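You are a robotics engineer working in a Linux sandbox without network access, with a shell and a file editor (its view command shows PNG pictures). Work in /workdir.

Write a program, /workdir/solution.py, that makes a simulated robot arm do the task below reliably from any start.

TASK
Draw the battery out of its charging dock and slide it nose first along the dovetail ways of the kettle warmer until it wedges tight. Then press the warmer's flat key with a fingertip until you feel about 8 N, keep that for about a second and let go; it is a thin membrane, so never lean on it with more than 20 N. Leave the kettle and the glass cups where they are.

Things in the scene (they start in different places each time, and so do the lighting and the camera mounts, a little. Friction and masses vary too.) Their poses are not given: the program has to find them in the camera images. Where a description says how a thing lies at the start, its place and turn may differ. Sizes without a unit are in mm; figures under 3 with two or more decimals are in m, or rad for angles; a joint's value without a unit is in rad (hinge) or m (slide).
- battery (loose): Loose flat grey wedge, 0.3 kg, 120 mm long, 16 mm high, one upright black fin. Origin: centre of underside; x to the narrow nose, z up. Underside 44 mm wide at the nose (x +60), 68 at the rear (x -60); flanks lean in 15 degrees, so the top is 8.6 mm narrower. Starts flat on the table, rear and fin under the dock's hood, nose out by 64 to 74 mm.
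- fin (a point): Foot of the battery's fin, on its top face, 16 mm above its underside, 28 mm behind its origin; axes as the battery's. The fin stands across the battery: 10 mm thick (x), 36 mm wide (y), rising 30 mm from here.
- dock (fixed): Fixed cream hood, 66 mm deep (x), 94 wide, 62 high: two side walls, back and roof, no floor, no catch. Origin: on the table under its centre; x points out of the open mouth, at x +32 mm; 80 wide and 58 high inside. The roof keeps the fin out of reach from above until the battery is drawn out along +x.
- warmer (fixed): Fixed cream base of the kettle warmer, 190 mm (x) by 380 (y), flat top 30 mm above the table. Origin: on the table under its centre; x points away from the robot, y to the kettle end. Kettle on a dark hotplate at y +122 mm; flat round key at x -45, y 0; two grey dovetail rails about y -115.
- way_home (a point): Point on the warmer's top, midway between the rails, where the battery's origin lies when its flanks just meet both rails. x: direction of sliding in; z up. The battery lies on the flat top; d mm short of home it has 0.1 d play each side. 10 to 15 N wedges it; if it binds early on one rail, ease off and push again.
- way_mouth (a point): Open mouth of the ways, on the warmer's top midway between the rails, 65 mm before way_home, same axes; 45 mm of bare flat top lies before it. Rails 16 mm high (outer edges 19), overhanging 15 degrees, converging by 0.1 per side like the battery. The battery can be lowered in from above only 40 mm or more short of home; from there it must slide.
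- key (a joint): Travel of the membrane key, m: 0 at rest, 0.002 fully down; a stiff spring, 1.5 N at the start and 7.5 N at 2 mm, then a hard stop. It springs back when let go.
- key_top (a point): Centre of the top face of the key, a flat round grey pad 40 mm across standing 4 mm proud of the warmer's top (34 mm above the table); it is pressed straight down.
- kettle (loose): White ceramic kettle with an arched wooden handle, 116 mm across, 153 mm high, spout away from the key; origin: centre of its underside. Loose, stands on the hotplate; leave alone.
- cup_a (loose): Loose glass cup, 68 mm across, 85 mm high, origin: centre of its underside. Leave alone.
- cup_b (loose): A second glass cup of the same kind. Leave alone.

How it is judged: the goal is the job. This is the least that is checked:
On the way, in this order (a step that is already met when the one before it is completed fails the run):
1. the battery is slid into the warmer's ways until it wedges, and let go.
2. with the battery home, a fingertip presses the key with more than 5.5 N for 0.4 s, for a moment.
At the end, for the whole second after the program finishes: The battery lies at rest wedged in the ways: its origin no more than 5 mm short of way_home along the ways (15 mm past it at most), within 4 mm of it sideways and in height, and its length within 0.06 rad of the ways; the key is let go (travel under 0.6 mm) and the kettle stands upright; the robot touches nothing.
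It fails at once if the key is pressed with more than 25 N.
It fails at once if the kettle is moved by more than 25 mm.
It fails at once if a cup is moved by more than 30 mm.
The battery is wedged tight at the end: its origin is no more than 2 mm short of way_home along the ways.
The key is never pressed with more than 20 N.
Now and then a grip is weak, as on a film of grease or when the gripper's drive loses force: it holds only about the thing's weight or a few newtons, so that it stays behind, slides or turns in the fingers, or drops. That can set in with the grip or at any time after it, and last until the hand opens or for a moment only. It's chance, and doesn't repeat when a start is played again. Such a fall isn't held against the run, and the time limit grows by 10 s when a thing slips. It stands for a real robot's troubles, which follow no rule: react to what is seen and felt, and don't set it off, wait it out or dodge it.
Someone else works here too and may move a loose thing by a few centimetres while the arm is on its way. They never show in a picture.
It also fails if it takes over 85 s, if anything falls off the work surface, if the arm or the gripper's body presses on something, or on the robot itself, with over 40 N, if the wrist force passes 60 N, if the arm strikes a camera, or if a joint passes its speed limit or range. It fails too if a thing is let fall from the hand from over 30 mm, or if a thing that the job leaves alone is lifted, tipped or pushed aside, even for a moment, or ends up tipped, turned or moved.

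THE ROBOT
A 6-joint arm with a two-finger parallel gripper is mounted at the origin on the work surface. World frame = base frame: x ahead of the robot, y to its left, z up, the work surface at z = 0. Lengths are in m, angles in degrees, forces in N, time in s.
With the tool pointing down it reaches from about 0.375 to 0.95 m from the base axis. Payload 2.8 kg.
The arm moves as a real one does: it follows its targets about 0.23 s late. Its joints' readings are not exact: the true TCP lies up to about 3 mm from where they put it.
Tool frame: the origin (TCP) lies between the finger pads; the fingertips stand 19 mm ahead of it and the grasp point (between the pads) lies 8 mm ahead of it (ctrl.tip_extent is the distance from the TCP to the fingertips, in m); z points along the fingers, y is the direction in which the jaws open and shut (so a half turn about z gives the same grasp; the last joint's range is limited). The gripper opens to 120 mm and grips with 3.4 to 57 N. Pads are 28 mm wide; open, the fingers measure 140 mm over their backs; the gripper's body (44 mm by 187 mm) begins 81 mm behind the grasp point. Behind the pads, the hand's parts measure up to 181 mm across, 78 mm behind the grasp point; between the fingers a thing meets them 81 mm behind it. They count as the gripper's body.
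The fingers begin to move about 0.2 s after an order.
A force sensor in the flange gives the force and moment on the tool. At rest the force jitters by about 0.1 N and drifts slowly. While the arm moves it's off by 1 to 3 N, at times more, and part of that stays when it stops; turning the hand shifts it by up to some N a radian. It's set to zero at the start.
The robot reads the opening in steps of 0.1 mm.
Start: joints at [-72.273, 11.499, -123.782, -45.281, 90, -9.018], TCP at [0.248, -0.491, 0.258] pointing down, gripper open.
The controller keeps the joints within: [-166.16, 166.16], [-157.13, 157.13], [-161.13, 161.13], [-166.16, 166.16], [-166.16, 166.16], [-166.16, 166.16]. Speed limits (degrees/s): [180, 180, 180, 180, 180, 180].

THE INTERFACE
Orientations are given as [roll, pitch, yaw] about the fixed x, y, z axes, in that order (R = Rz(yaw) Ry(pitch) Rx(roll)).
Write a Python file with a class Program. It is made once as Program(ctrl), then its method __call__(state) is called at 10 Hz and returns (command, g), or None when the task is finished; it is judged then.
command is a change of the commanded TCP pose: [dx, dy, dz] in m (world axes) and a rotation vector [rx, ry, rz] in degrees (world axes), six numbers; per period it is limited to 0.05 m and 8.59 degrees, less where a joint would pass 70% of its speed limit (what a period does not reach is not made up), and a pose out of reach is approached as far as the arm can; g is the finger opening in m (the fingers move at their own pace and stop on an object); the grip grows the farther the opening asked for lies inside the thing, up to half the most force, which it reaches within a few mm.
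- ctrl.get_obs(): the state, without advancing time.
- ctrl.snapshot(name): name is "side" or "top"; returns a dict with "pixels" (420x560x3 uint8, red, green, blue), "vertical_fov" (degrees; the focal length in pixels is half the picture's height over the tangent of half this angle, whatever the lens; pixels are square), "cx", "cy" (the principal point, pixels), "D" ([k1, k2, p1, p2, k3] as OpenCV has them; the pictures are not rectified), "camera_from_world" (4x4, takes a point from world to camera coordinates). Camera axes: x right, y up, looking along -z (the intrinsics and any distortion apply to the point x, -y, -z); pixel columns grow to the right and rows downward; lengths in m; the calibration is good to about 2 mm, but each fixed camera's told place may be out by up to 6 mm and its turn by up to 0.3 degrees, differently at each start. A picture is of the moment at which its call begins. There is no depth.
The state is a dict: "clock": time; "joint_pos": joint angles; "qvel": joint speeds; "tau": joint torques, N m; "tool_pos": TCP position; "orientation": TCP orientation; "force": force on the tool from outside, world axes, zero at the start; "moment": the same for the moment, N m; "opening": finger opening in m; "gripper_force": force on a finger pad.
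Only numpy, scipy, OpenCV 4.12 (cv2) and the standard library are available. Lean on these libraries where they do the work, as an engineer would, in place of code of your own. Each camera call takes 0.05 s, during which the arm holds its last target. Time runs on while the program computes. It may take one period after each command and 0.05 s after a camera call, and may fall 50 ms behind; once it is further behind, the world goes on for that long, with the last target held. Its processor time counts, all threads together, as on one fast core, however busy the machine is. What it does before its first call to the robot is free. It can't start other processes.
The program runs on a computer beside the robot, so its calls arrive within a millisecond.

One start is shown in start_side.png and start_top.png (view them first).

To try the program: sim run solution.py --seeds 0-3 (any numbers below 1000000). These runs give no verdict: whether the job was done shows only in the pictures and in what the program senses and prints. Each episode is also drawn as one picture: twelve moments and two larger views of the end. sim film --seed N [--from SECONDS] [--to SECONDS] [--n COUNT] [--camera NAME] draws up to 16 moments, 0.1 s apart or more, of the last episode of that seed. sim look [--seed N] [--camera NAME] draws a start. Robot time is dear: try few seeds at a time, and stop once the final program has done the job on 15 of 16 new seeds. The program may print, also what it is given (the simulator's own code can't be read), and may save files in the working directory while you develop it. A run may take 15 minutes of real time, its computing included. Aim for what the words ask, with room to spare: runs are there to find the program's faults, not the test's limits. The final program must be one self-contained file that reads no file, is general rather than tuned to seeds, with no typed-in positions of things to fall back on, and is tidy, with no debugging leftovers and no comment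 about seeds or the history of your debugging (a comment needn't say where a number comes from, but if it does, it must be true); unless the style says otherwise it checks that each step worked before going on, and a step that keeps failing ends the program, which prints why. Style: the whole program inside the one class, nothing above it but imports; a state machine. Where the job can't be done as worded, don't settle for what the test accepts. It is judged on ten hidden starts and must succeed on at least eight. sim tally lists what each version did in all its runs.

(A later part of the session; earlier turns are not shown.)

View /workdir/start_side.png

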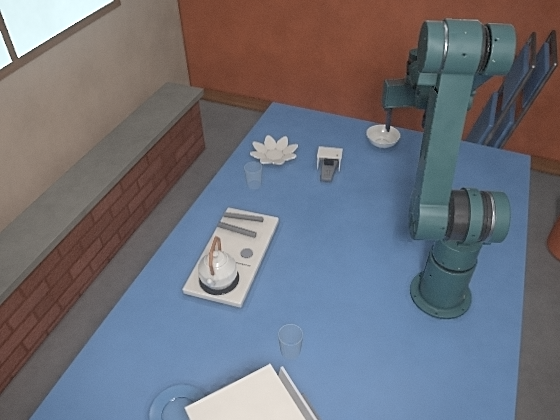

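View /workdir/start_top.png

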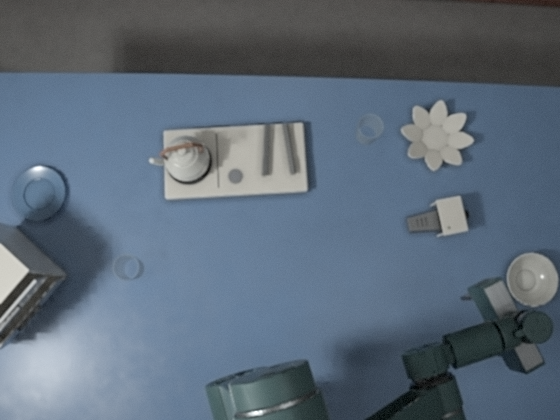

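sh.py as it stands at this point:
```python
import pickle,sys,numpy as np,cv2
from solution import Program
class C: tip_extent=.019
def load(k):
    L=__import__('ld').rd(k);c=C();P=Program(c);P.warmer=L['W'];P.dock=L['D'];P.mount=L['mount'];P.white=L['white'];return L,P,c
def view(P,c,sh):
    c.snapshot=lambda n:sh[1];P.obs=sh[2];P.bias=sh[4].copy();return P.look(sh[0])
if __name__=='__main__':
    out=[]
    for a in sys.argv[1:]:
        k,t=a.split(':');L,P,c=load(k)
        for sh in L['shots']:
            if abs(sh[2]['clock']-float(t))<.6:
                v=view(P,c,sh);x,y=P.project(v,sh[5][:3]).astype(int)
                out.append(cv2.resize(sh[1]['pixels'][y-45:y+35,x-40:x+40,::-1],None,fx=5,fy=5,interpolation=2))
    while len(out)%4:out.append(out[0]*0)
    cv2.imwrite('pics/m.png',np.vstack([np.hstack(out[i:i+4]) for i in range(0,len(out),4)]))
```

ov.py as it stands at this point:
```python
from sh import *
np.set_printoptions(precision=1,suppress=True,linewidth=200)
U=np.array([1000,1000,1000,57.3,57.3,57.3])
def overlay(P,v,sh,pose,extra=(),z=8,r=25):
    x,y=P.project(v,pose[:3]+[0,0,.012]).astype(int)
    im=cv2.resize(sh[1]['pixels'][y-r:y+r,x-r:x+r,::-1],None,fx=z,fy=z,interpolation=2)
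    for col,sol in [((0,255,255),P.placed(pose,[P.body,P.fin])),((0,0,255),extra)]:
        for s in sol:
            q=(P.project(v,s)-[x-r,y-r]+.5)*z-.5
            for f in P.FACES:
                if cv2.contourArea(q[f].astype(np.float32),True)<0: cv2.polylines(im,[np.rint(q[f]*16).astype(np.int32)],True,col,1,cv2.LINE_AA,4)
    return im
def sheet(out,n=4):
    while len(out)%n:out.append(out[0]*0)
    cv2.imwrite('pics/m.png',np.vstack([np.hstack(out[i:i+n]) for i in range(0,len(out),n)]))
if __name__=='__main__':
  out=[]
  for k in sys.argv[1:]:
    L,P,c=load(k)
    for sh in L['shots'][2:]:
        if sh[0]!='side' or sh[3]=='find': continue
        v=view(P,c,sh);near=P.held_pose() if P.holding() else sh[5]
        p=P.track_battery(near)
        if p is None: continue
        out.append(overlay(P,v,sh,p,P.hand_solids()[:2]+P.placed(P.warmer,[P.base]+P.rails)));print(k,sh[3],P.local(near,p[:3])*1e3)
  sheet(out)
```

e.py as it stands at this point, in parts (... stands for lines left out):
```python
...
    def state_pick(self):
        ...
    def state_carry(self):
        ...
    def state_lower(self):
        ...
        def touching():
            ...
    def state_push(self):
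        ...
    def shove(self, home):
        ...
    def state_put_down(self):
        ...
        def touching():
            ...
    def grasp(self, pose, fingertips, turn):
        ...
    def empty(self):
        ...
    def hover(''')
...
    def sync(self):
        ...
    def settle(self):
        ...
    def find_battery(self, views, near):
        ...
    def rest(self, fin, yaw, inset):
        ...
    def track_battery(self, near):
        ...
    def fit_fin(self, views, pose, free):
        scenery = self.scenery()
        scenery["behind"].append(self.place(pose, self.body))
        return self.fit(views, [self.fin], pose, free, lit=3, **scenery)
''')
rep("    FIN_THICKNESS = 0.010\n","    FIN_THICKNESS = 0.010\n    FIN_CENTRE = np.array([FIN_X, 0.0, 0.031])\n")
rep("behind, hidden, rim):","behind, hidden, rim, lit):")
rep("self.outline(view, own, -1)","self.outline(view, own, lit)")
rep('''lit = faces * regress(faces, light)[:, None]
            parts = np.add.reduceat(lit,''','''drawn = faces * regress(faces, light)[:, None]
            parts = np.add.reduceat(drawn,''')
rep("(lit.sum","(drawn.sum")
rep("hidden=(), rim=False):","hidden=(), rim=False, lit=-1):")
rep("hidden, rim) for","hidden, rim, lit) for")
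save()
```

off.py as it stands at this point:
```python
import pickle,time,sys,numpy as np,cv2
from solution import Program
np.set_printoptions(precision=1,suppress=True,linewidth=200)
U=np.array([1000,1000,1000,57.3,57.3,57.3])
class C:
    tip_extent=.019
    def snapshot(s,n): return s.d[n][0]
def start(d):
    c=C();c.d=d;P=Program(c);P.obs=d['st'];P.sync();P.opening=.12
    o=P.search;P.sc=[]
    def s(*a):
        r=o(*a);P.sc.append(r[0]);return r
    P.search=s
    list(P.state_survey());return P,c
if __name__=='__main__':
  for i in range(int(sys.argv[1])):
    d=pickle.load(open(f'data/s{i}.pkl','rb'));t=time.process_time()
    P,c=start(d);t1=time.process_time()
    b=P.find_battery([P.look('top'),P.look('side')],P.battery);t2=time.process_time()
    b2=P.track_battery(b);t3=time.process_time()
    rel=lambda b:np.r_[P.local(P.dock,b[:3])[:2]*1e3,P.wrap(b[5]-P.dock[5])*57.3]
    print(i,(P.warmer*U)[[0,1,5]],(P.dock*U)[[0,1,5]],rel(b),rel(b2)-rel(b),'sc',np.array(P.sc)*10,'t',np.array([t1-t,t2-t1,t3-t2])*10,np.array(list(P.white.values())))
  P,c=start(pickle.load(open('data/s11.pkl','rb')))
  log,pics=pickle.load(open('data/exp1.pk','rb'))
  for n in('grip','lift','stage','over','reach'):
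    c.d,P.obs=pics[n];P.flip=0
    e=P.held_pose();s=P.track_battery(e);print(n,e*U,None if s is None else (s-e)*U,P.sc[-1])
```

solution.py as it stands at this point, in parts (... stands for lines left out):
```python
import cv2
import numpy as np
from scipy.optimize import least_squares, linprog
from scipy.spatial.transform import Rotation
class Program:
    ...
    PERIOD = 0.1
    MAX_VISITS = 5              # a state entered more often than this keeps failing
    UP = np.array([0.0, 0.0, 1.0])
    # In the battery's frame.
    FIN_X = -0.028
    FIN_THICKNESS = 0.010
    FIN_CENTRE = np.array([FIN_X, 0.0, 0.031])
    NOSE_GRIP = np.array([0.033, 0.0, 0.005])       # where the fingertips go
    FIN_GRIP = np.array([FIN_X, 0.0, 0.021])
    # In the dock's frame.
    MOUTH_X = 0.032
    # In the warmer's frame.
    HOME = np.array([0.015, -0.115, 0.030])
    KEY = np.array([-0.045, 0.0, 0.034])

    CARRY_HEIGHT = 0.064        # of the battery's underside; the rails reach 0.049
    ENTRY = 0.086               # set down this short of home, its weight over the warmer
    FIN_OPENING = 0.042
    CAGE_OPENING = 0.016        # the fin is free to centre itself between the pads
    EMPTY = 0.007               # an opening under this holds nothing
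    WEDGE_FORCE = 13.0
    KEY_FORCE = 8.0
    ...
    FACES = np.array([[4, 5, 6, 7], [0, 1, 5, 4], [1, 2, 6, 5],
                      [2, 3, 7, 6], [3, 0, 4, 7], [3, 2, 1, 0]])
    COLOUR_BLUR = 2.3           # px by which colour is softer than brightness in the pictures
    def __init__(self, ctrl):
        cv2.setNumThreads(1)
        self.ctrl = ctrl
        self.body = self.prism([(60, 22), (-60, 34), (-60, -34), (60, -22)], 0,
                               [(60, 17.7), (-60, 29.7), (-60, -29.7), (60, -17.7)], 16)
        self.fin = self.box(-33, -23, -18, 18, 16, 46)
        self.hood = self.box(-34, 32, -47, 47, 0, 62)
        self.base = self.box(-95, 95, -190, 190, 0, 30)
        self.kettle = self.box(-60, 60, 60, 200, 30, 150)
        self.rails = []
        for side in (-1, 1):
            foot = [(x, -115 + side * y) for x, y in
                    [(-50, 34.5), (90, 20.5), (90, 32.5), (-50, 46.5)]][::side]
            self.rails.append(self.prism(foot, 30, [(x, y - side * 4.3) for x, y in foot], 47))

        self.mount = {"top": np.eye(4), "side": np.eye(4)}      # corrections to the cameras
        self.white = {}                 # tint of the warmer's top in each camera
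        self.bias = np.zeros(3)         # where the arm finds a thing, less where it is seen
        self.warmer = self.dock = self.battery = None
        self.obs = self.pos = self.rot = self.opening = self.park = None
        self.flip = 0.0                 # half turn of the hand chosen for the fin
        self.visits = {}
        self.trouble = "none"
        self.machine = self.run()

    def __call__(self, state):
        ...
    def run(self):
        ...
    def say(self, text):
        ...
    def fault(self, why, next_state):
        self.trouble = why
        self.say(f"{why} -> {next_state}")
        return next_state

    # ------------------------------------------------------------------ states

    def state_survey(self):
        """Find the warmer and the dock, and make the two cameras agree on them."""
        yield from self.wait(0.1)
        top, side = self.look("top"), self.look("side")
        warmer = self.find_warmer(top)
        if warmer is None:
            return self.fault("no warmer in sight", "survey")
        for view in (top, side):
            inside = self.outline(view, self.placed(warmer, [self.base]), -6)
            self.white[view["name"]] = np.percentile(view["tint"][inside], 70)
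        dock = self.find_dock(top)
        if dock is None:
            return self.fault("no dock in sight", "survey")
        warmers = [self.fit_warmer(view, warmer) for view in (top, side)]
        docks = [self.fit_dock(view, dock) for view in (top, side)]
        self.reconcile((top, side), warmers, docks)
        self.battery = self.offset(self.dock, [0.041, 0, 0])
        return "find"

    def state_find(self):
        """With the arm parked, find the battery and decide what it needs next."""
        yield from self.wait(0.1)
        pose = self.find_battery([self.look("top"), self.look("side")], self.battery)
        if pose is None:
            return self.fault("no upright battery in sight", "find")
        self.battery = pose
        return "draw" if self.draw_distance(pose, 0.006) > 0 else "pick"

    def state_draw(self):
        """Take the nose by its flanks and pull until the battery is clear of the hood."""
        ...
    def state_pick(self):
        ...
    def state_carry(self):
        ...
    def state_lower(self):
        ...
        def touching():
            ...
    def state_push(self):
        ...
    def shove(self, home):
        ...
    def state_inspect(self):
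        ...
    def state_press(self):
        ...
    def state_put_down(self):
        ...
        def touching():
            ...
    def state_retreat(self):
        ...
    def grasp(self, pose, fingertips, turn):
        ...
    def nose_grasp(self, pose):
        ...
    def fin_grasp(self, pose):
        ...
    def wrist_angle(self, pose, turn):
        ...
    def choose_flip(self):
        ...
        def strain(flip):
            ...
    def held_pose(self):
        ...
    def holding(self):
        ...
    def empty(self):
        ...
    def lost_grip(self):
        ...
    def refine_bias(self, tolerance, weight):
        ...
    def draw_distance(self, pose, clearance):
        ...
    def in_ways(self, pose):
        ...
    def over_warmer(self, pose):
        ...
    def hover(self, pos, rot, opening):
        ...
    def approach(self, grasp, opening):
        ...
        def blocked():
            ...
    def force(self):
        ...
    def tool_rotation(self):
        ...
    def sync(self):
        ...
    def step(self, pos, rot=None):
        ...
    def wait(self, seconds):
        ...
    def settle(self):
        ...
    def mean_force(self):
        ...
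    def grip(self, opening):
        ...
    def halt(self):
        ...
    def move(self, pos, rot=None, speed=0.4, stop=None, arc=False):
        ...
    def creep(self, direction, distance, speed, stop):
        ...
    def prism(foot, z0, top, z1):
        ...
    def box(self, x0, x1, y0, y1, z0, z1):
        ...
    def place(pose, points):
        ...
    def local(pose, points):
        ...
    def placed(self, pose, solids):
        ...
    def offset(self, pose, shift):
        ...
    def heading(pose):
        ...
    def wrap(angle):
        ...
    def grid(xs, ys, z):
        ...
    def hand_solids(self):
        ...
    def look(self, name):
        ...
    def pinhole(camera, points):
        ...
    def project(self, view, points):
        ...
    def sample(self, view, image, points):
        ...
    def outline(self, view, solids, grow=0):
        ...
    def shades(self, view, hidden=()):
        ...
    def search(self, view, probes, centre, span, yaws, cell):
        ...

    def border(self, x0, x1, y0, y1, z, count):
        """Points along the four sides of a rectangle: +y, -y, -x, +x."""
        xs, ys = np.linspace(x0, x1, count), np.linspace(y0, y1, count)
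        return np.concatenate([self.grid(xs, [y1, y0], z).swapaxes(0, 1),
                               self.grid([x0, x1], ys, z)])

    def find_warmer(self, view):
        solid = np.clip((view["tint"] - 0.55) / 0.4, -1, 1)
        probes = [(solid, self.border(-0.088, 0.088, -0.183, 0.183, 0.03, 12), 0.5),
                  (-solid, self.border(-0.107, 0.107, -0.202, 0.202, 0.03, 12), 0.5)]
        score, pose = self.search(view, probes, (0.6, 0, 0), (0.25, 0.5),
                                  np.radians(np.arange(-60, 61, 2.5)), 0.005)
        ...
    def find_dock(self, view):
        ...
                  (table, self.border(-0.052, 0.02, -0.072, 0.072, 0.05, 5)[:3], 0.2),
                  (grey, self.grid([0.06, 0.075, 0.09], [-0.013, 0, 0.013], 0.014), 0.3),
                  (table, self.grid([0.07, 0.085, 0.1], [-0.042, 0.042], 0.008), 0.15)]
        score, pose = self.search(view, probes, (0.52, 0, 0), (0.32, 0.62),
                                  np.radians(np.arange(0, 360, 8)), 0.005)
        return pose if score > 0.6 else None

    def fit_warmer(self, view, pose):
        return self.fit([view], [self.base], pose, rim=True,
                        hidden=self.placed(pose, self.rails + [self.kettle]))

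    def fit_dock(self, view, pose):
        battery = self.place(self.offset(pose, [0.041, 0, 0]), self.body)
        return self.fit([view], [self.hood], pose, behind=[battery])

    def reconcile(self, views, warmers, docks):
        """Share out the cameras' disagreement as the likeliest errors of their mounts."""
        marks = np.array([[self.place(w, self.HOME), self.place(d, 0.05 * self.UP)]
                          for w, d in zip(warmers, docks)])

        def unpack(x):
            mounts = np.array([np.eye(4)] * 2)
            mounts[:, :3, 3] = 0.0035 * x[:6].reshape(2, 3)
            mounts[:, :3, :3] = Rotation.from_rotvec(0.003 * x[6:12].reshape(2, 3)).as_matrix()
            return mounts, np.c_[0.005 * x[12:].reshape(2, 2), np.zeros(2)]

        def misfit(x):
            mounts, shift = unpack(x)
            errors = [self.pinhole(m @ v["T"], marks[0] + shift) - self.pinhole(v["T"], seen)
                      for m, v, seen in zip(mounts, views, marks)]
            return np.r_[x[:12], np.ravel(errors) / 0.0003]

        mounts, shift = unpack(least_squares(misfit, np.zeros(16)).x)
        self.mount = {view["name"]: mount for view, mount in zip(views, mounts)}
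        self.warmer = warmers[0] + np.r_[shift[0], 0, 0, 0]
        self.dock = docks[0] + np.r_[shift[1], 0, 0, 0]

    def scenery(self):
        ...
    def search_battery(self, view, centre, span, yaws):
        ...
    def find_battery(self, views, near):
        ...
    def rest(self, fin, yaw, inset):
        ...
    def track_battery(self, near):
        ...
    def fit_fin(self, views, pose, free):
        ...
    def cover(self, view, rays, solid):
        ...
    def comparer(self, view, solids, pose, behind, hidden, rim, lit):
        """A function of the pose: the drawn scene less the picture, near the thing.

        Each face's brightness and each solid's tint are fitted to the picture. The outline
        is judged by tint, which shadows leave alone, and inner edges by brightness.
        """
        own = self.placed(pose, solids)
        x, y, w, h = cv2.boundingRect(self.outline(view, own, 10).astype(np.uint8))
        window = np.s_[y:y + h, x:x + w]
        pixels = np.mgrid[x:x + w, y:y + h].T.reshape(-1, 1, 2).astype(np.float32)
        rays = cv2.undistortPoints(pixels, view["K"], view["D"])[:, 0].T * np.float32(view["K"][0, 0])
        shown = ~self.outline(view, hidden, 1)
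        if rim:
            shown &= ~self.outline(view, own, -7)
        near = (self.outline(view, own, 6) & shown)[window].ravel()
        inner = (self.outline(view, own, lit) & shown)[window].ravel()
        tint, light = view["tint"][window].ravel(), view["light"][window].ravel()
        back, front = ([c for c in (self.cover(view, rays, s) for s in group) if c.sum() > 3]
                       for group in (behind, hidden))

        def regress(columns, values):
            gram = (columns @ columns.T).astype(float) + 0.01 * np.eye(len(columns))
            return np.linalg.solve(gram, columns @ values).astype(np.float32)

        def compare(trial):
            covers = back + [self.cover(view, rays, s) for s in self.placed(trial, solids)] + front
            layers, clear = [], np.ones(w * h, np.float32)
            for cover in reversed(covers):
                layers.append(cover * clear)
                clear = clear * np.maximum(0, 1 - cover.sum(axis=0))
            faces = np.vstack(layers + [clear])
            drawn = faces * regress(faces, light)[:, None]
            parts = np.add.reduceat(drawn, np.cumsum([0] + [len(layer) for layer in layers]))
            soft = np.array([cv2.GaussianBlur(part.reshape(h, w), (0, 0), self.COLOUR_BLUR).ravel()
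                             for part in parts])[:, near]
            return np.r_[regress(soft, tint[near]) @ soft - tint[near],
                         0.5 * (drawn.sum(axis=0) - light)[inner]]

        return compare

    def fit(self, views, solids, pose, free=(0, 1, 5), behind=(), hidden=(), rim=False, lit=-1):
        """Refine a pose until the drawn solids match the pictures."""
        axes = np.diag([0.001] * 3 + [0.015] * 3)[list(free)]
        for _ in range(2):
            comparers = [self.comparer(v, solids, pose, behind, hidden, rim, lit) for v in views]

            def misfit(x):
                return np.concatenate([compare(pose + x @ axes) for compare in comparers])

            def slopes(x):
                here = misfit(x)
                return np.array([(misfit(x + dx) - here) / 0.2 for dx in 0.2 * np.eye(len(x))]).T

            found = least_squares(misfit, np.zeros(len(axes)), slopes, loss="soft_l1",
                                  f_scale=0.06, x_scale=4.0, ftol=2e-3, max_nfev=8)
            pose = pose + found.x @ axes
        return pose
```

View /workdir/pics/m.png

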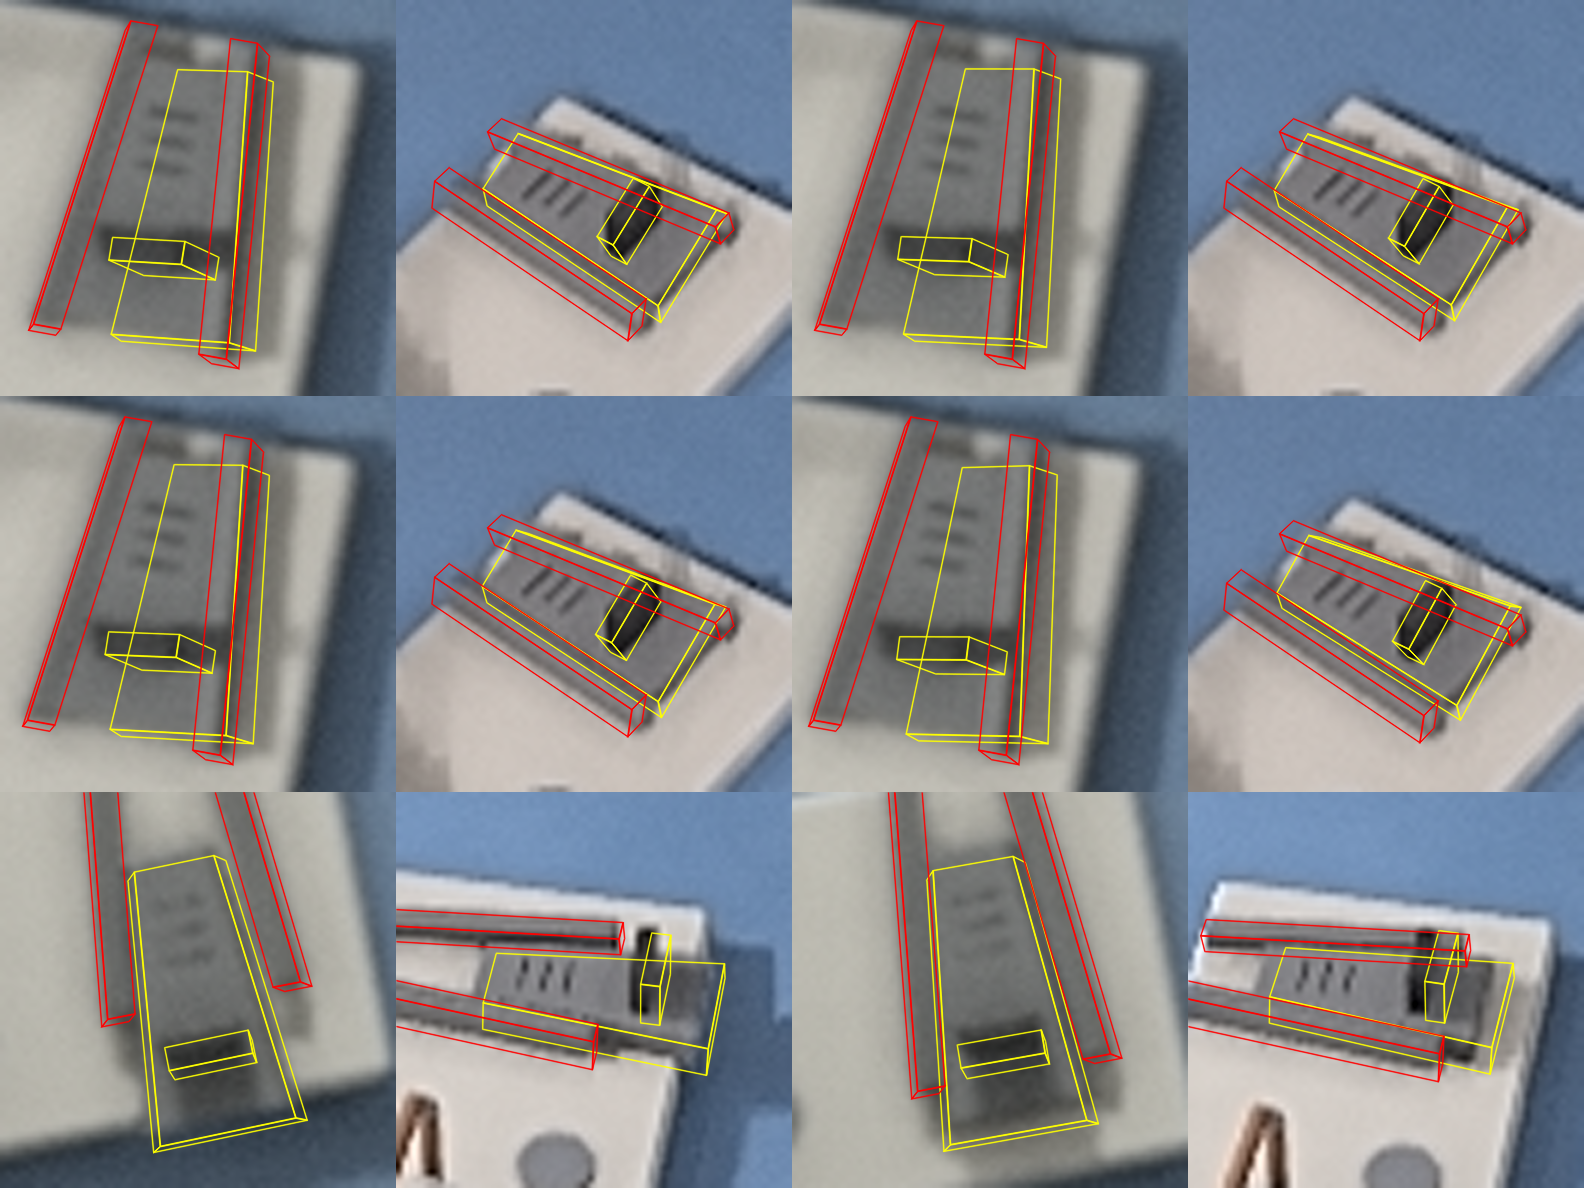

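```bash
cd /workdir; cat > kc.py <<'E'
import pickle,sys,numpy as np,cv2
from scipy.optimize import least_squares
from off import start
np.set_printoptions(precision=1,suppress=True,linewidth=200)
def key(P,v,W):
    a=np.radians(np.arange(0,360,6));r=np.arange(.012,.029,.0005)
    g=np.stack([-.045+np.cos(a)[:,None]*r,np.sin(a)[:,None]*r,np.full((60,len(r)),.033)],-1)
    s=P.sample(v,v['light'],P.place(W,g.reshape(-1,3)).reshape(g.shape));d=np.gradient(cv2.blur(s,(3,1)),axis=1)
    R=r[d.argmax(1)]*1e3;ok=d.max(1)>.5*np.percentile(d.max(1),80)
    return least_squares(lambda x:(x[0]*np.cos(a)+x[1]*np.sin(a)+x[2]-R)[ok],[0,0,20],loss='cauchy',f_scale=.5).x
if __name__=='__main__':
  A=[]
  for i in range(12):
    P,c=start(pickle.load(open(f'data/s{i}.pkl','rb')))
    A.append(np.r_[key(P,P.look('top'),P.warmer),key(P,P.look('side'),P.warmer)]);print(i,A[-1])
  print(np.mean(A,0),np.std(A,0))
E
python3 kc.py
cat > st.py <<'E'
from sh import *
from kc import key
np.set_printoptions(precision=1,suppress=True,linewidth=200)
def stripes(P,v,pose):
    xs=np.arange(-.005,.055,.00025);g=P.grid(xs,np.arange(-.008,.0081,.002),.016)
    s=P.sample(v,v['light'],P.place(pose,g.reshape(-1,3)).reshape(g.shape)).mean(1)
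    s=cv2.GaussianBlur(s,(0,0),5).ravel()-cv2.GaussianBlur(s,(0,0),20).ravel()
    i=[k for k in range(1,len(s)-1) if s[k]<s[k-1] and s[k]<=s[k+1]];i=sorted(sorted(i,key=lambda k:s[k])[:3]);return xs[i]*1e3
if __name__=='__main__':
 for k in sys.argv[1:]:
  L,P,c=load(k)
  for sh in L['shots'][2:]:
    v=view(P,c,sh)
    if sh[3] in('inspect','find','press') and sh[2]['clock']>25: print(k,sh[3],sh[0],'stripes vs home',stripes(P,v,P.offset(P.warmer,P.HOME)),'key',key(P,v,P.warmer))
    elif sh[3] in('carry',): print(k,sh[3],sh[0],stripes(P,v,P.track_battery(P.held_pose())))
    elif sh[3]=='find' and sh[0]=='top': print(k,sh[3],sh[0],stripes(P,v,P.find_battery([v],sh[5])))
E
python3 st.py 18208490 18208700
```

```text
0 [ 1.   1.5 19.2 -7.1 -1.5 19.7]
1 [-1.1 -0.3 19.4  0.6 -1.2 20.4]
2 [-0.5 -0.2 19.5 -1.4  0.2 20.3]
3 [ 0.3 -0.8 19.8 -0.  -0.2 20.9]
4 [-0.  -0.2 19.1 -1.9 -1.1 20.2]
5 [-1.6 -0.4 19.4 -1.4 -0.3 20.5]
6 [ 1.1  0.9 19.8 -1.3 -0.2 20.4]
7 [ 0.1 -0.7 19.3  0.9 -0.6 20.3]
8 [-0.5 -1.3 19.6 -0.8 -1.4 20.8]
9 [-0.7 -1.1 19.8 -0.2  6.1 19.5]
10 [ 0.1 -0.6 19.3 -2.7  1.9 20.6]
11 [ 0.7 -0.1 19.3  1.  -0.7 20.2]
[-0.1 -0.3 19.5 -1.2  0.1 20.3] [0.8 0.8 0.2 2.1 2.  0.4]
18208490 find top [ 9.5 21.8 34. ]
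18208490 carry side [10.8 23.3 35.3]
18208490 inspect side stripes vs home [ 5.3 29.8 47.5] key [-7.3 -1.6 19.8]
18208490 find top stripes vs home [12.5 24.8 37.3] key [ 1.   1.6 19.3]
18208490 find side stripes vs home [ 5.  30.  47.5] key [-7.2 -1.5 19.7]
18208490 find top stripes vs home [12.5 25.  37.3] key [ 0.9  1.6 19.4]
18208490 find side stripes vs home [ 5.3 30.  47.5] key [-7.2 -1.5 19.7]
18208490 find top stripes vs home [12.5 25.  37.3] key [ 0.9  1.8 19.5]
18208490 find side stripes vs home [ 5.3 29.8 47.5] key [-7.2 -1.6 19.7]
18208490 find top stripes vs home [12.8 25.  37.3] key [ 0.9  1.6 19.4]
18208490 find side stripes vs home [ 5.  30.  47.5] key [-7.2 -1.5 19.7]
18208700 find top [11.  23.3 36. ]
18208700 find top [11.5 23.8 36.3]
18208700 carry side [11.5 23.3 35.8]
18208700 inspect side stripes vs home [12.8 24.5 36.8] key [ 0.7 -1.3 20.3]
```

```bash
cd /workdir; cat > e.py <<'E'
exec(open('ed1.py').read())
rep("self.kettle = self.box(-60, 60, 60, 200, 30, 150)","""self.kettle = self.prism([(58, 190), (-58, 190), (-58, 62), (58, 62)], 30,
                                 [(15, 200), (-15, 200), (-15, 75), (15, 75)], 183)""")
method('fit_warmer','''
    def fit_warmer(self, view, pose):
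        return self.fit([view], [self.base], pose, rim=True, lit=2,
                        hidden=self.placed(pose, self.rails + [self.kettle]))
''')
rep('''        shown = ~self.outline(view, hidden, 1)
        if rim:
            shown &= ~self.outline(view, own, -7)
''','''        around = self.outline(view, own, 6)
        if rim:
            around &= ~self.outline(view, own, -10)
        shown = around & ~self.outline(view, hidden, 1)
        around = around[window].ravel()
''')
rep("near = (self.outline(view, own, 6) & shown)[window].ravel()","near = shown[window].ravel()")
rep("regress(faces, light)[:, None]","regress(faces[:, around], light[around])[:, None]")
rep('''            covers = back + [self.cover(view, rays, s) for s in self.placed(trial, solids)] + front
''','''            covers = [self.cover(view, rays, s) for s in self.placed(trial, solids)]
            if solids[-1] is self.fin:      # it is black all over
                covers[-1] = covers[-1].sum(axis=0, keepdims=True)
            covers = back + covers + front
''')
save()
E
python3 e.py; python3 kc.py;  python3 off.py 12
```

```text
0 [ 0.9  0.4 19.4 -6.4 -1.2 19.8]
1 [-1.2 -0.2 19.5  0.6 -0.7 20.3]
2 [-0.  -1.4 19.7 -0.7 -0.8 20.5]
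3 [ 0.5 -1.5 19.8  0.3  0.5 20.8]
4 [ 0.3 -0.7 19.2 -1.  -1.8 20.4]
5 [-1.9 -2.  19.2 -1.3 -0.3 20.4]
6 [ 1.7  0.8 19.5  2.5 -0.3 20.4]
7 [ 0.5 -0.9 19.4  1.2 -0.6 20.4]
8 [-0.3 -2.1 19.6 -0.  -0.6 21. ]
9 [-1.3 -2.  19.7  0.   6.6 19.3]
10 [ 0.2 -1.2 19.2 -2.8  2.3 20.6]
11 [ 0.4 -0.2 19.5  1.3 -0.9 20.3]
[-0.  -0.9 19.5 -0.5  0.2 20.3] [1.  0.9 0.2 2.2 2.2 0.4]
0 [628.8 181.9 -11.2] [ 536.7 -356.2   64.9] [47.7 -2.5 -3.6] [-2.   1.6  3.4] sc [ 9.2 10.   5.7  4.9] t [16.1  3.2  2.1] [1.4 1.4]
1 [505.6 168.3  10.1] [ 552.6 -382.1  114.8] [40.3  2.3 -0.2] [-1.6 -0.   1.4] sc [9.2 9.6 5.2 4.5] t [15.3  3.2  2.3] [1.4 1.2]
2 [618.4 113.7  -9.4] [ 562.5 -347.3   78.5] [44.4  0.7 -0.6] [-4.6  1.3  1. ] sc [9.4 9.9 5.6 4.7] t [19.1  3.1  2.2] [1.4 1.4]
3 [528.6 160.9   1.9] [ 451.3 -360.   100.9] [43.7  0.5  2.3] [-4.3 -0.2 -1.9] sc [9.5 9.8 5.4 4.8] t [16.4  3.5  2.4] [1.4 1.3]
4 [641.3 155.6  -9.9] [ 523.8 -438.4  104.3] [42.6  1.4 -0.5] [-5.4 -0.1 -0.8] sc [ 9.2 10.   5.3  4.6] t [16.8  3.   2.7] [1.4 1.3]
5 [596.4 212.6  -5.6] [ 447.8 -376.6   63.4] [44.   2.2  1.4] [-3.1  1.4 -0.5] sc [8.9 9.7 5.5 4.6] t [14.2  3.7  2.3] [1.4 1.3]
6 [568.1 192.8  -2.4] [ 488.4 -399.2  124.3] [39.4  2.3  0.9] [-5.1 -0.6 -0.5] sc [9.3 9.4 5.  4.9] t [14.7  3.4  2. ] [1.5 1.4]
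7 [506.6 231.4  -6.1] [ 545.3 -463.    72.8] [42.   0.5 -1.4] [-4.7 -0.8  4.3] sc [9.1 9.5 5.3 4.6] t [23.5  4.3  2.3] [1.4 1.3]
8 [574.9 146.1   6.4] [ 358.1 -436.1   52. ] [40.9 -1.7  0.1] [-1.2  1.2  0.1] sc [9.4 9.9 5.4 4.4] t [16.   3.4  2.3] [1.4 1.4]
9 [555.3 190.9   5.9] [ 519.8 -472.7   51.4] [38.5  1.3  0.2] [1.4 0.4 2.9] sc [9.  9.7 4.9 4.5] t [16.6  2.9  2.5] [1.5 1.3]
10 [586.2  53.7  -8.3] [ 408.9 -444.    56.6] [44.1  0.5  1.2] [-0.   1.1  2.7] sc [ 9.3 10.   5.5  4.7] t [13.7  3.   1.9] [1.4 1.2]
11 [511.8 151.2 -10.7] [ 407.1 -290.1   88.8] [47.3 -0.6  0.9] [-6.  -1.4 -0.8] sc [9.5 9.9 5.6 5. ] t [14.1  2.4  1.6] [1.4 1.3]
grip [ 404.3 -168.4   -0.5   -0.     0.    84.9] [ 5.8 -3.7  0.   0.  -0.   1.8] 0.5989305377006531
lift [ 404.1 -168.4   59.4    0.     0.    84.9] [ 4.5 -5.6  0.  -0.  -0.   1.2] 0.5697641372680664
stage [405.1 -96.   59.4   0.   -0.  -15.1] [ 1.2 -8.6  0.  -0.   0.   1.6] 0.6489971280097961
over [409.2  50.5  59.4   0.    0.  -15.1] [ 1.4 -8.1  0.  -0.  -0.   1.8] 0.569821834564209
reach [362.3  66.9  35.3  -0.3   0.5 -15.1] [ 0.6 -8.2  0.   0.3 -0.5  1. ] 0.5550946593284607
```

```bash
cd /workdir; cat > wv.py <<'E'
from ov import *
from off import start
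out=[]
for i in (0,9,10,6):
    d=pickle.load(open(f'data/s{i}.pkl','rb'));P,c=start(d);v=P.look('side');z=5;r=75
    x,y=P.project(v,P.warmer[:3]+[0,0,.03]).astype(int)
    im=cv2.resize(d['side'][0]['pixels'][y-r:y+r,x-r:x+r,::-1],None,fx=z,fy=z,interpolation=2)
    for s in P.placed(P.warmer,[P.base,P.kettle]+P.rails):
        q=(P.project(v,s)-[x-r,y-r]+.5)*z-.5
        for f in P.FACES:
            if cv2.contourArea(q[f].astype(np.float32),True)<0: cv2.polylines(im,[np.rint(q[f]*16).astype(np.int32)],True,(0,0,255),1,cv2.LINE_AA,4)
    out.append(im)
sheet(out,2)
E
python3 wv.py
```

View /workdir/pics/m.png

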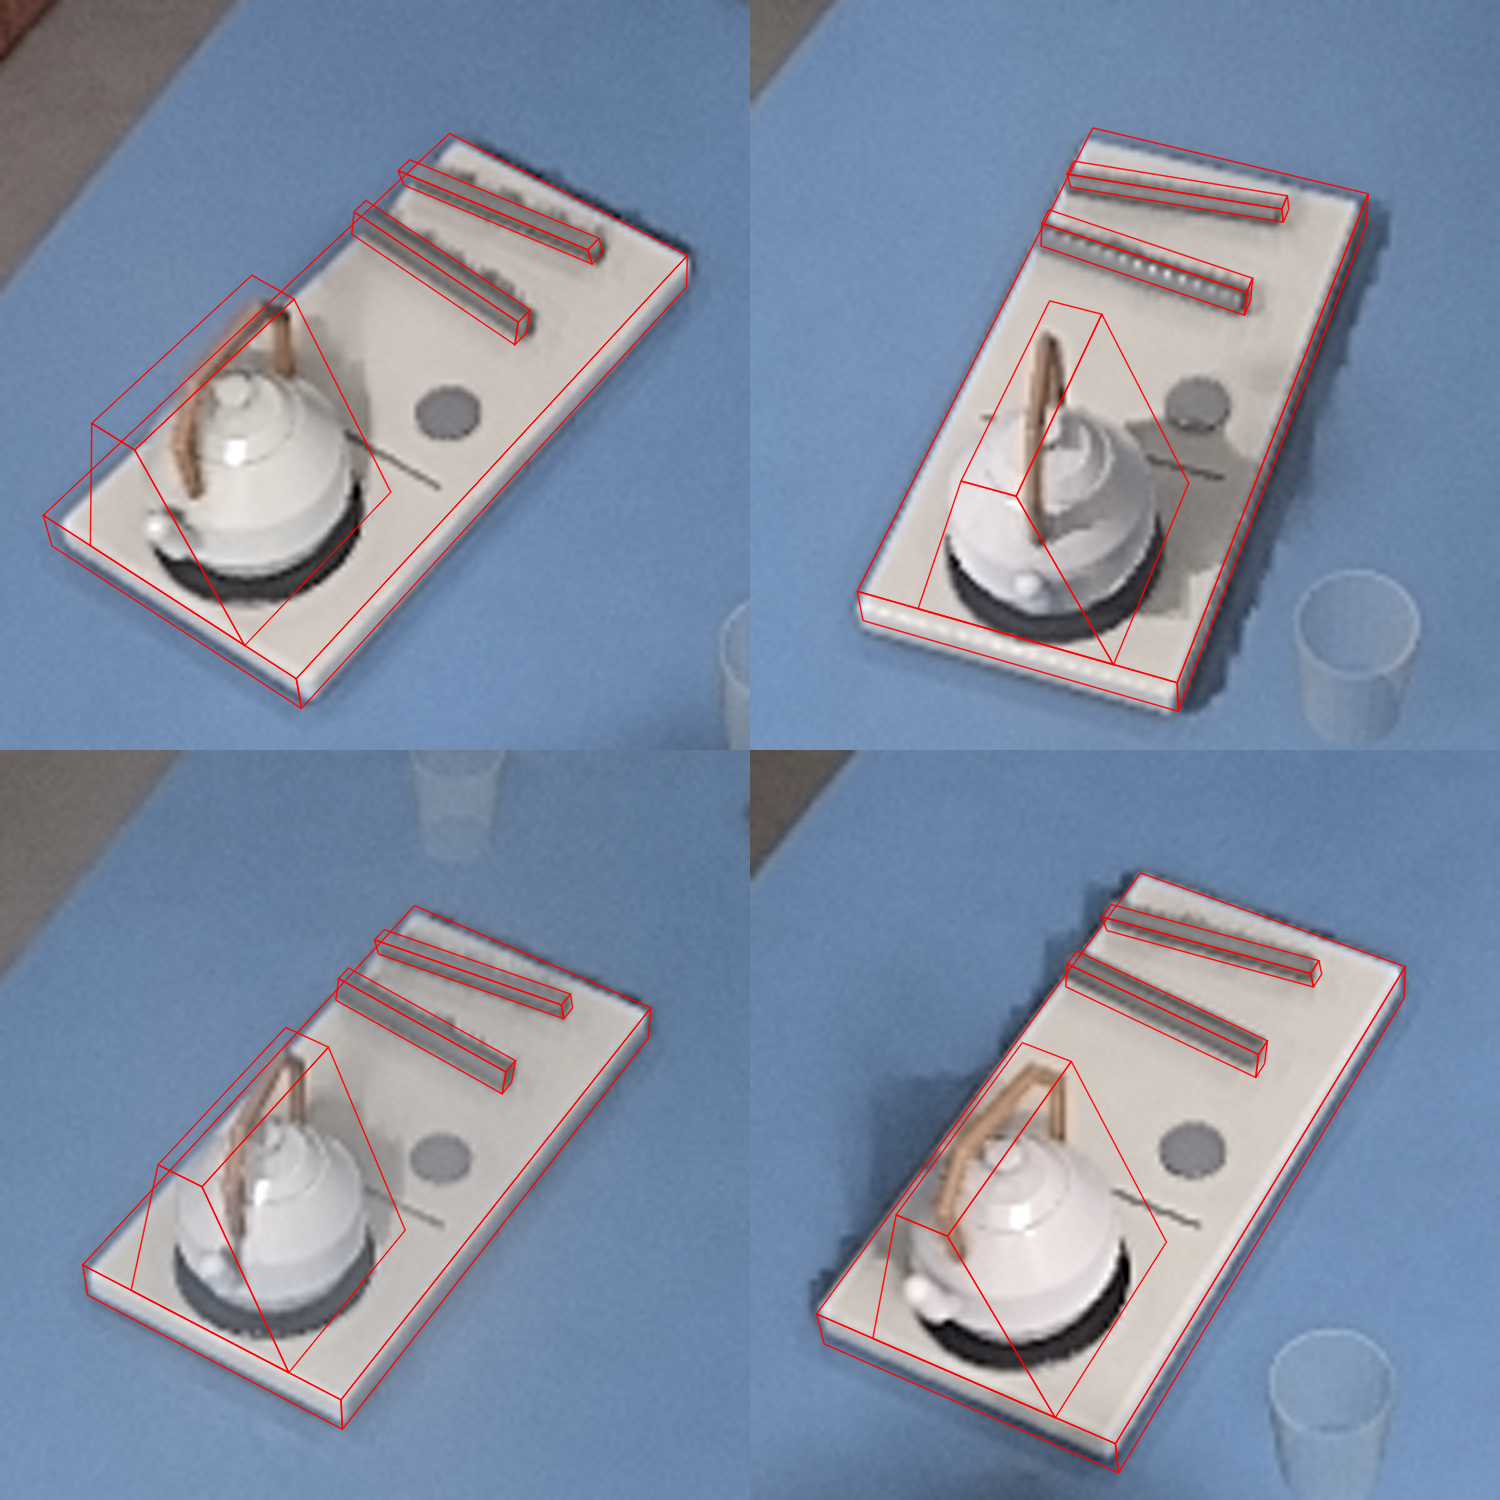

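```bash
cd /workdir; cat > e.py <<'E'
exec(open('ed1.py').read())
method('state_survey','''
    def state_survey(self):
        """Find the warmer and the dock, and make the two cameras agree on them."""
        yield from self.wait(0.1)
        views = top, side = self.look("top"), self.look("side")
        warmer = self.find_warmer(top, (0.6, 0, 0), (0.25, 0.5), np.arange(-1, 1, 0.04), 0.005)
        if warmer is None:
            return self.fault("no warmer in sight", "survey")
        warmer = self.fit([top], [self.base], warmer, rim=True,
                          hidden=self.placed(warmer, self.rails + [self.kettle]))
        aside = self.find_warmer(side, warmer[:3], (0.04, 0.04), [warmer[5]], 0.002)
        warmers = [self.centre_on_key(view, pose) for view, pose in zip(views, (warmer, aside))]
        if any(pose is None for pose in warmers):
            return self.fault("the key is not seen on the warmer", "survey")
        for view, pose in zip(views, warmers):
            inside = self.outline(view, [self.place(pose, self.base)], -6)
            self.white[view["name"]] = np.percentile(view["tint"][inside], 70)
        dock = self.find_dock(top)
        if dock is None:
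            return self.fault("no dock in sight", "survey")
        docks = [self.fit_dock(view, dock + pose - warmers[0]) for view, pose in zip(views, warmers)]
        self.reconcile(views, warmers, docks)
        self.battery = self.offset(self.dock, self.DOCKED)
        return "find"
''')
method('find_warmer','''
    def find_warmer(self, view, centre, span, yaws, cell):
        solid = np.clip((view["tint"] - 0.55) / 0.6, -1, 1)
        probes = [(solid, self.border(-0.089, 0.089, -0.184, 0.184, 0.026, 12), 0.5),
                  (-solid, self.border(-0.107, 0.107, -0.202, 0.202, 0.02, 12), 0.5)]
        score, pose = self.search(view, probes, centre, span, yaws, cell)
        return pose if score > 0.35 else None

    def centre_on_key(self, view, pose):
        """Shift the warmer's pose so that the key, its sharpest mark, fits the picture."""
        if pose is None:
            return None
        angles = np.radians(np.arange(0, 360, 6))
        spokes = np.c_[np.cos(angles), np.sin(angles), np.zeros(len(angles))]
        for reach in (0.012, 0.007, 0.004):
            radii = np.arange(0.02 - reach, 0.02 + reach, 0.0004)
            points = self.place(pose, self.KEY) - 0.001 * self.UP + spokes[:, None] * radii[:, None]
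            shade = np.log(self.sample(view, view["light"], points) + 0.01)
            slope = np.gradient(cv2.blur(shade, (5, 1)), axis=1)
            sharp = slope.max(axis=1) > 0.5 * np.percentile(slope.max(axis=1), 70)
            rim = radii[slope.argmax(axis=1)]
            x, y, radius = least_squares(lambda c: (spokes[:, :2] @ c[:2] + c[2] - rim)[sharp] * 2000,
                                         [0, 0, 0.02], loss="cauchy", x_scale=0.001).x
            pose = pose + [x, y, 0, 0, 0, 0]
        return pose if abs(radius - 0.02) < 0.003 else None
''')
method('fit_warmer','')
method('fit_dock','''
    def fit_dock(self, view, pose):
        battery = self.place(self.offset(pose, self.DOCKED), self.body)
        return self.fit([view], [self.hood], pose, behind=[battery], lit=2)
''')
rep("    MOUTH_X = 0.032\n","    MOUTH_X = 0.032\n    DOCKED = np.array([0.041, 0.0, 0.0])            # the battery with its nose 69 mm out\n")
rep("self.place(w, self.HOME), self.place(d, 0.05 * self.UP)","self.place(w, self.KEY), self.place(d, 0.06 * self.UP)")
rep("ftol=2e-3, max_nfev=8","ftol=3e-4, max_nfev=14")
save()
E
python3 e.py; python3 kc.py;  python3 off.py 12
```

```text
0 [ 0.2  0.3 19.3 -0.4 -0.2 20.3]
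1 [ 0.  -0.2 19.5 -0.2 -0.  20.5]
2 [-0.4 -0.4 19.6  0.   0.1 20.5]
3 [-0.2 -0.1 19.9  0.3  0.1 20.7]
4 [ 0.   0.1 19.2 -0.   0.1 20.3]
5 [-0.1 -0.5 19.5  0.2 -0.7 20.5]
6 [-0.1 -0.2 19.6  0.6 -0.4 20.3]
7 [ 0.2 -0.2 19.4  0.1  0.  20.3]
8 [-0.4 -0.4 19.7 -0.4 -0.4 20.7]
9 [-0.  -0.6 19.9 -0.2 -1.5 20.3]
10 [ 0.4 -0.2 19.3 -0.5 -0.3 20.5]
11 [-0.4 -0.2 19.4  0.  -0.2 20.3]
[-0.1 -0.2 19.5 -0.  -0.3 20.4] [0.2 0.2 0.2 0.3 0.4 0.1]
0 [623.2 180.7 -11.2] [ 534.1 -356.8   64.7] [47.3 -1.9 -2.8] [-1.9  0.5  2.1] sc [ 8.2  7.4 10.   5.7  4.9] t [12.7  3.8  2.3] [1.4 1.4]
1 [506.5 167.2  10. ] [ 553.6 -382.8  114.6] [40.2  2.3 -0.1] [-1.3  0.3  1.3] sc [7.9 6.9 9.6 5.2 4.4] t [13.2  3.9  3. ] [1.4 1.2]
2 [617.7 113.5  -9.3] [ 562.2 -346.5   78.3] [44.3  0.8 -0.4] [-4.7  1.1  0.9] sc [8.7 7.4 9.9 5.6 4.7] t [13.   2.8  1.8] [1.4 1.4]
3 [528.6 162.6   1.9] [ 450.8 -357.1  100.7] [43.8  0.9  2.5] [-5.1 -0.3 -2.1] sc [8.5 7.3 9.8 5.4 4.8] t [10.5  2.6  3.1] [1.4 1.3]
4 [640.1 153.7  -9.9] [ 523.4 -439.3  104.2] [42.3  1.6 -0.4] [-5.3 -0.5 -0.4] sc [ 8.4  7.1 10.   5.2  4.6] t [11.2  3.1  2.7] [1.4 1.3]
5 [594.8 214.5  -5.5] [ 447.9 -373.8   63.3] [44.   2.2  1.5] [-3.8  1.2 -0.6] sc [7.3 7.7 9.7 5.5 4.5] t [10.5  2.8  1.8] [1.4 1.3]
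6 [570.  192.3  -2.4] [ 488.4 -400.2  124.4] [39.2  2.4  0.8] [-4.8 -0.8 -0.5] sc [7.9 7.6 9.4 5.  4.9] t [9.9 3.1 1.8] [1.5 1.4]
7 [507.5 230.8  -6.1] [ 545.3 -462.5   72.7] [41.8  0.4 -1.2] [-4.5 -0.6  4.5] sc [8.  7.8 9.5 5.3 4.6] t [13.2  3.2  2.1] [1.4 1.3]
8 [574.9 146.2   6.4] [ 357.8 -434.5   51.9] [40.8 -1.7  0.3] [-1.5  1.2 -0.1] sc [8.5 7.5 9.9 5.3 4.4] t [11.3  3.6  2.6] [1.4 1.4]
9 [554.1 204.8   5.9] [ 519.3 -460.2   51.3] [39.1  1.6  0.1] [-1.  -0.9  3. ] sc [7.8 7.3 9.8 4.9 4.4] t [11.4  2.8  2.3] [1.5 1.3]
10 [584.6  57.9  -8.3] [ 408.1 -439.6   56.5] [44.1  0.7  1.5] [-1.4  0.3  2.2] sc [ 8.5  6.6 10.   5.5  4.6] t [11.2  2.8  2.2] [1.4 1.2]
11 [513.1 150.7 -10.7] [ 407.4 -289.7   88.7] [47.2 -0.5  0.9] [-5.6 -1.6 -0.6] sc [8.  7.2 9.9 5.6 4.9] t [10.4  2.8  2. ] [1.4 1.3]
grip [ 404.3 -168.4   -0.5   -0.     0.    84.9] [ 6.2 -3.1  0.   0.  -0.   1.8] 0.595600426197052
lift [ 404.1 -168.4   59.4    0.     0.    84.9] [ 4.9 -5.1  0.  -0.  -0.   1.3] 0.5683605670928955
stage [405.1 -96.   59.4   0.   -0.  -15.1] [ 1.5 -8.2  0.  -0.   0.   1.7] 0.6441914439201355
over [409.2  50.5  59.4   0.    0.  -15.1] [ 1.6 -8.1  0.  -0.  -0.   1.5] 0.5644603371620178
reach [362.3  66.9  35.3  -0.3   0.5 -15.1] [ 0.9 -7.9  0.   0.3 -0.5  1.1] 0.562725841999054
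```

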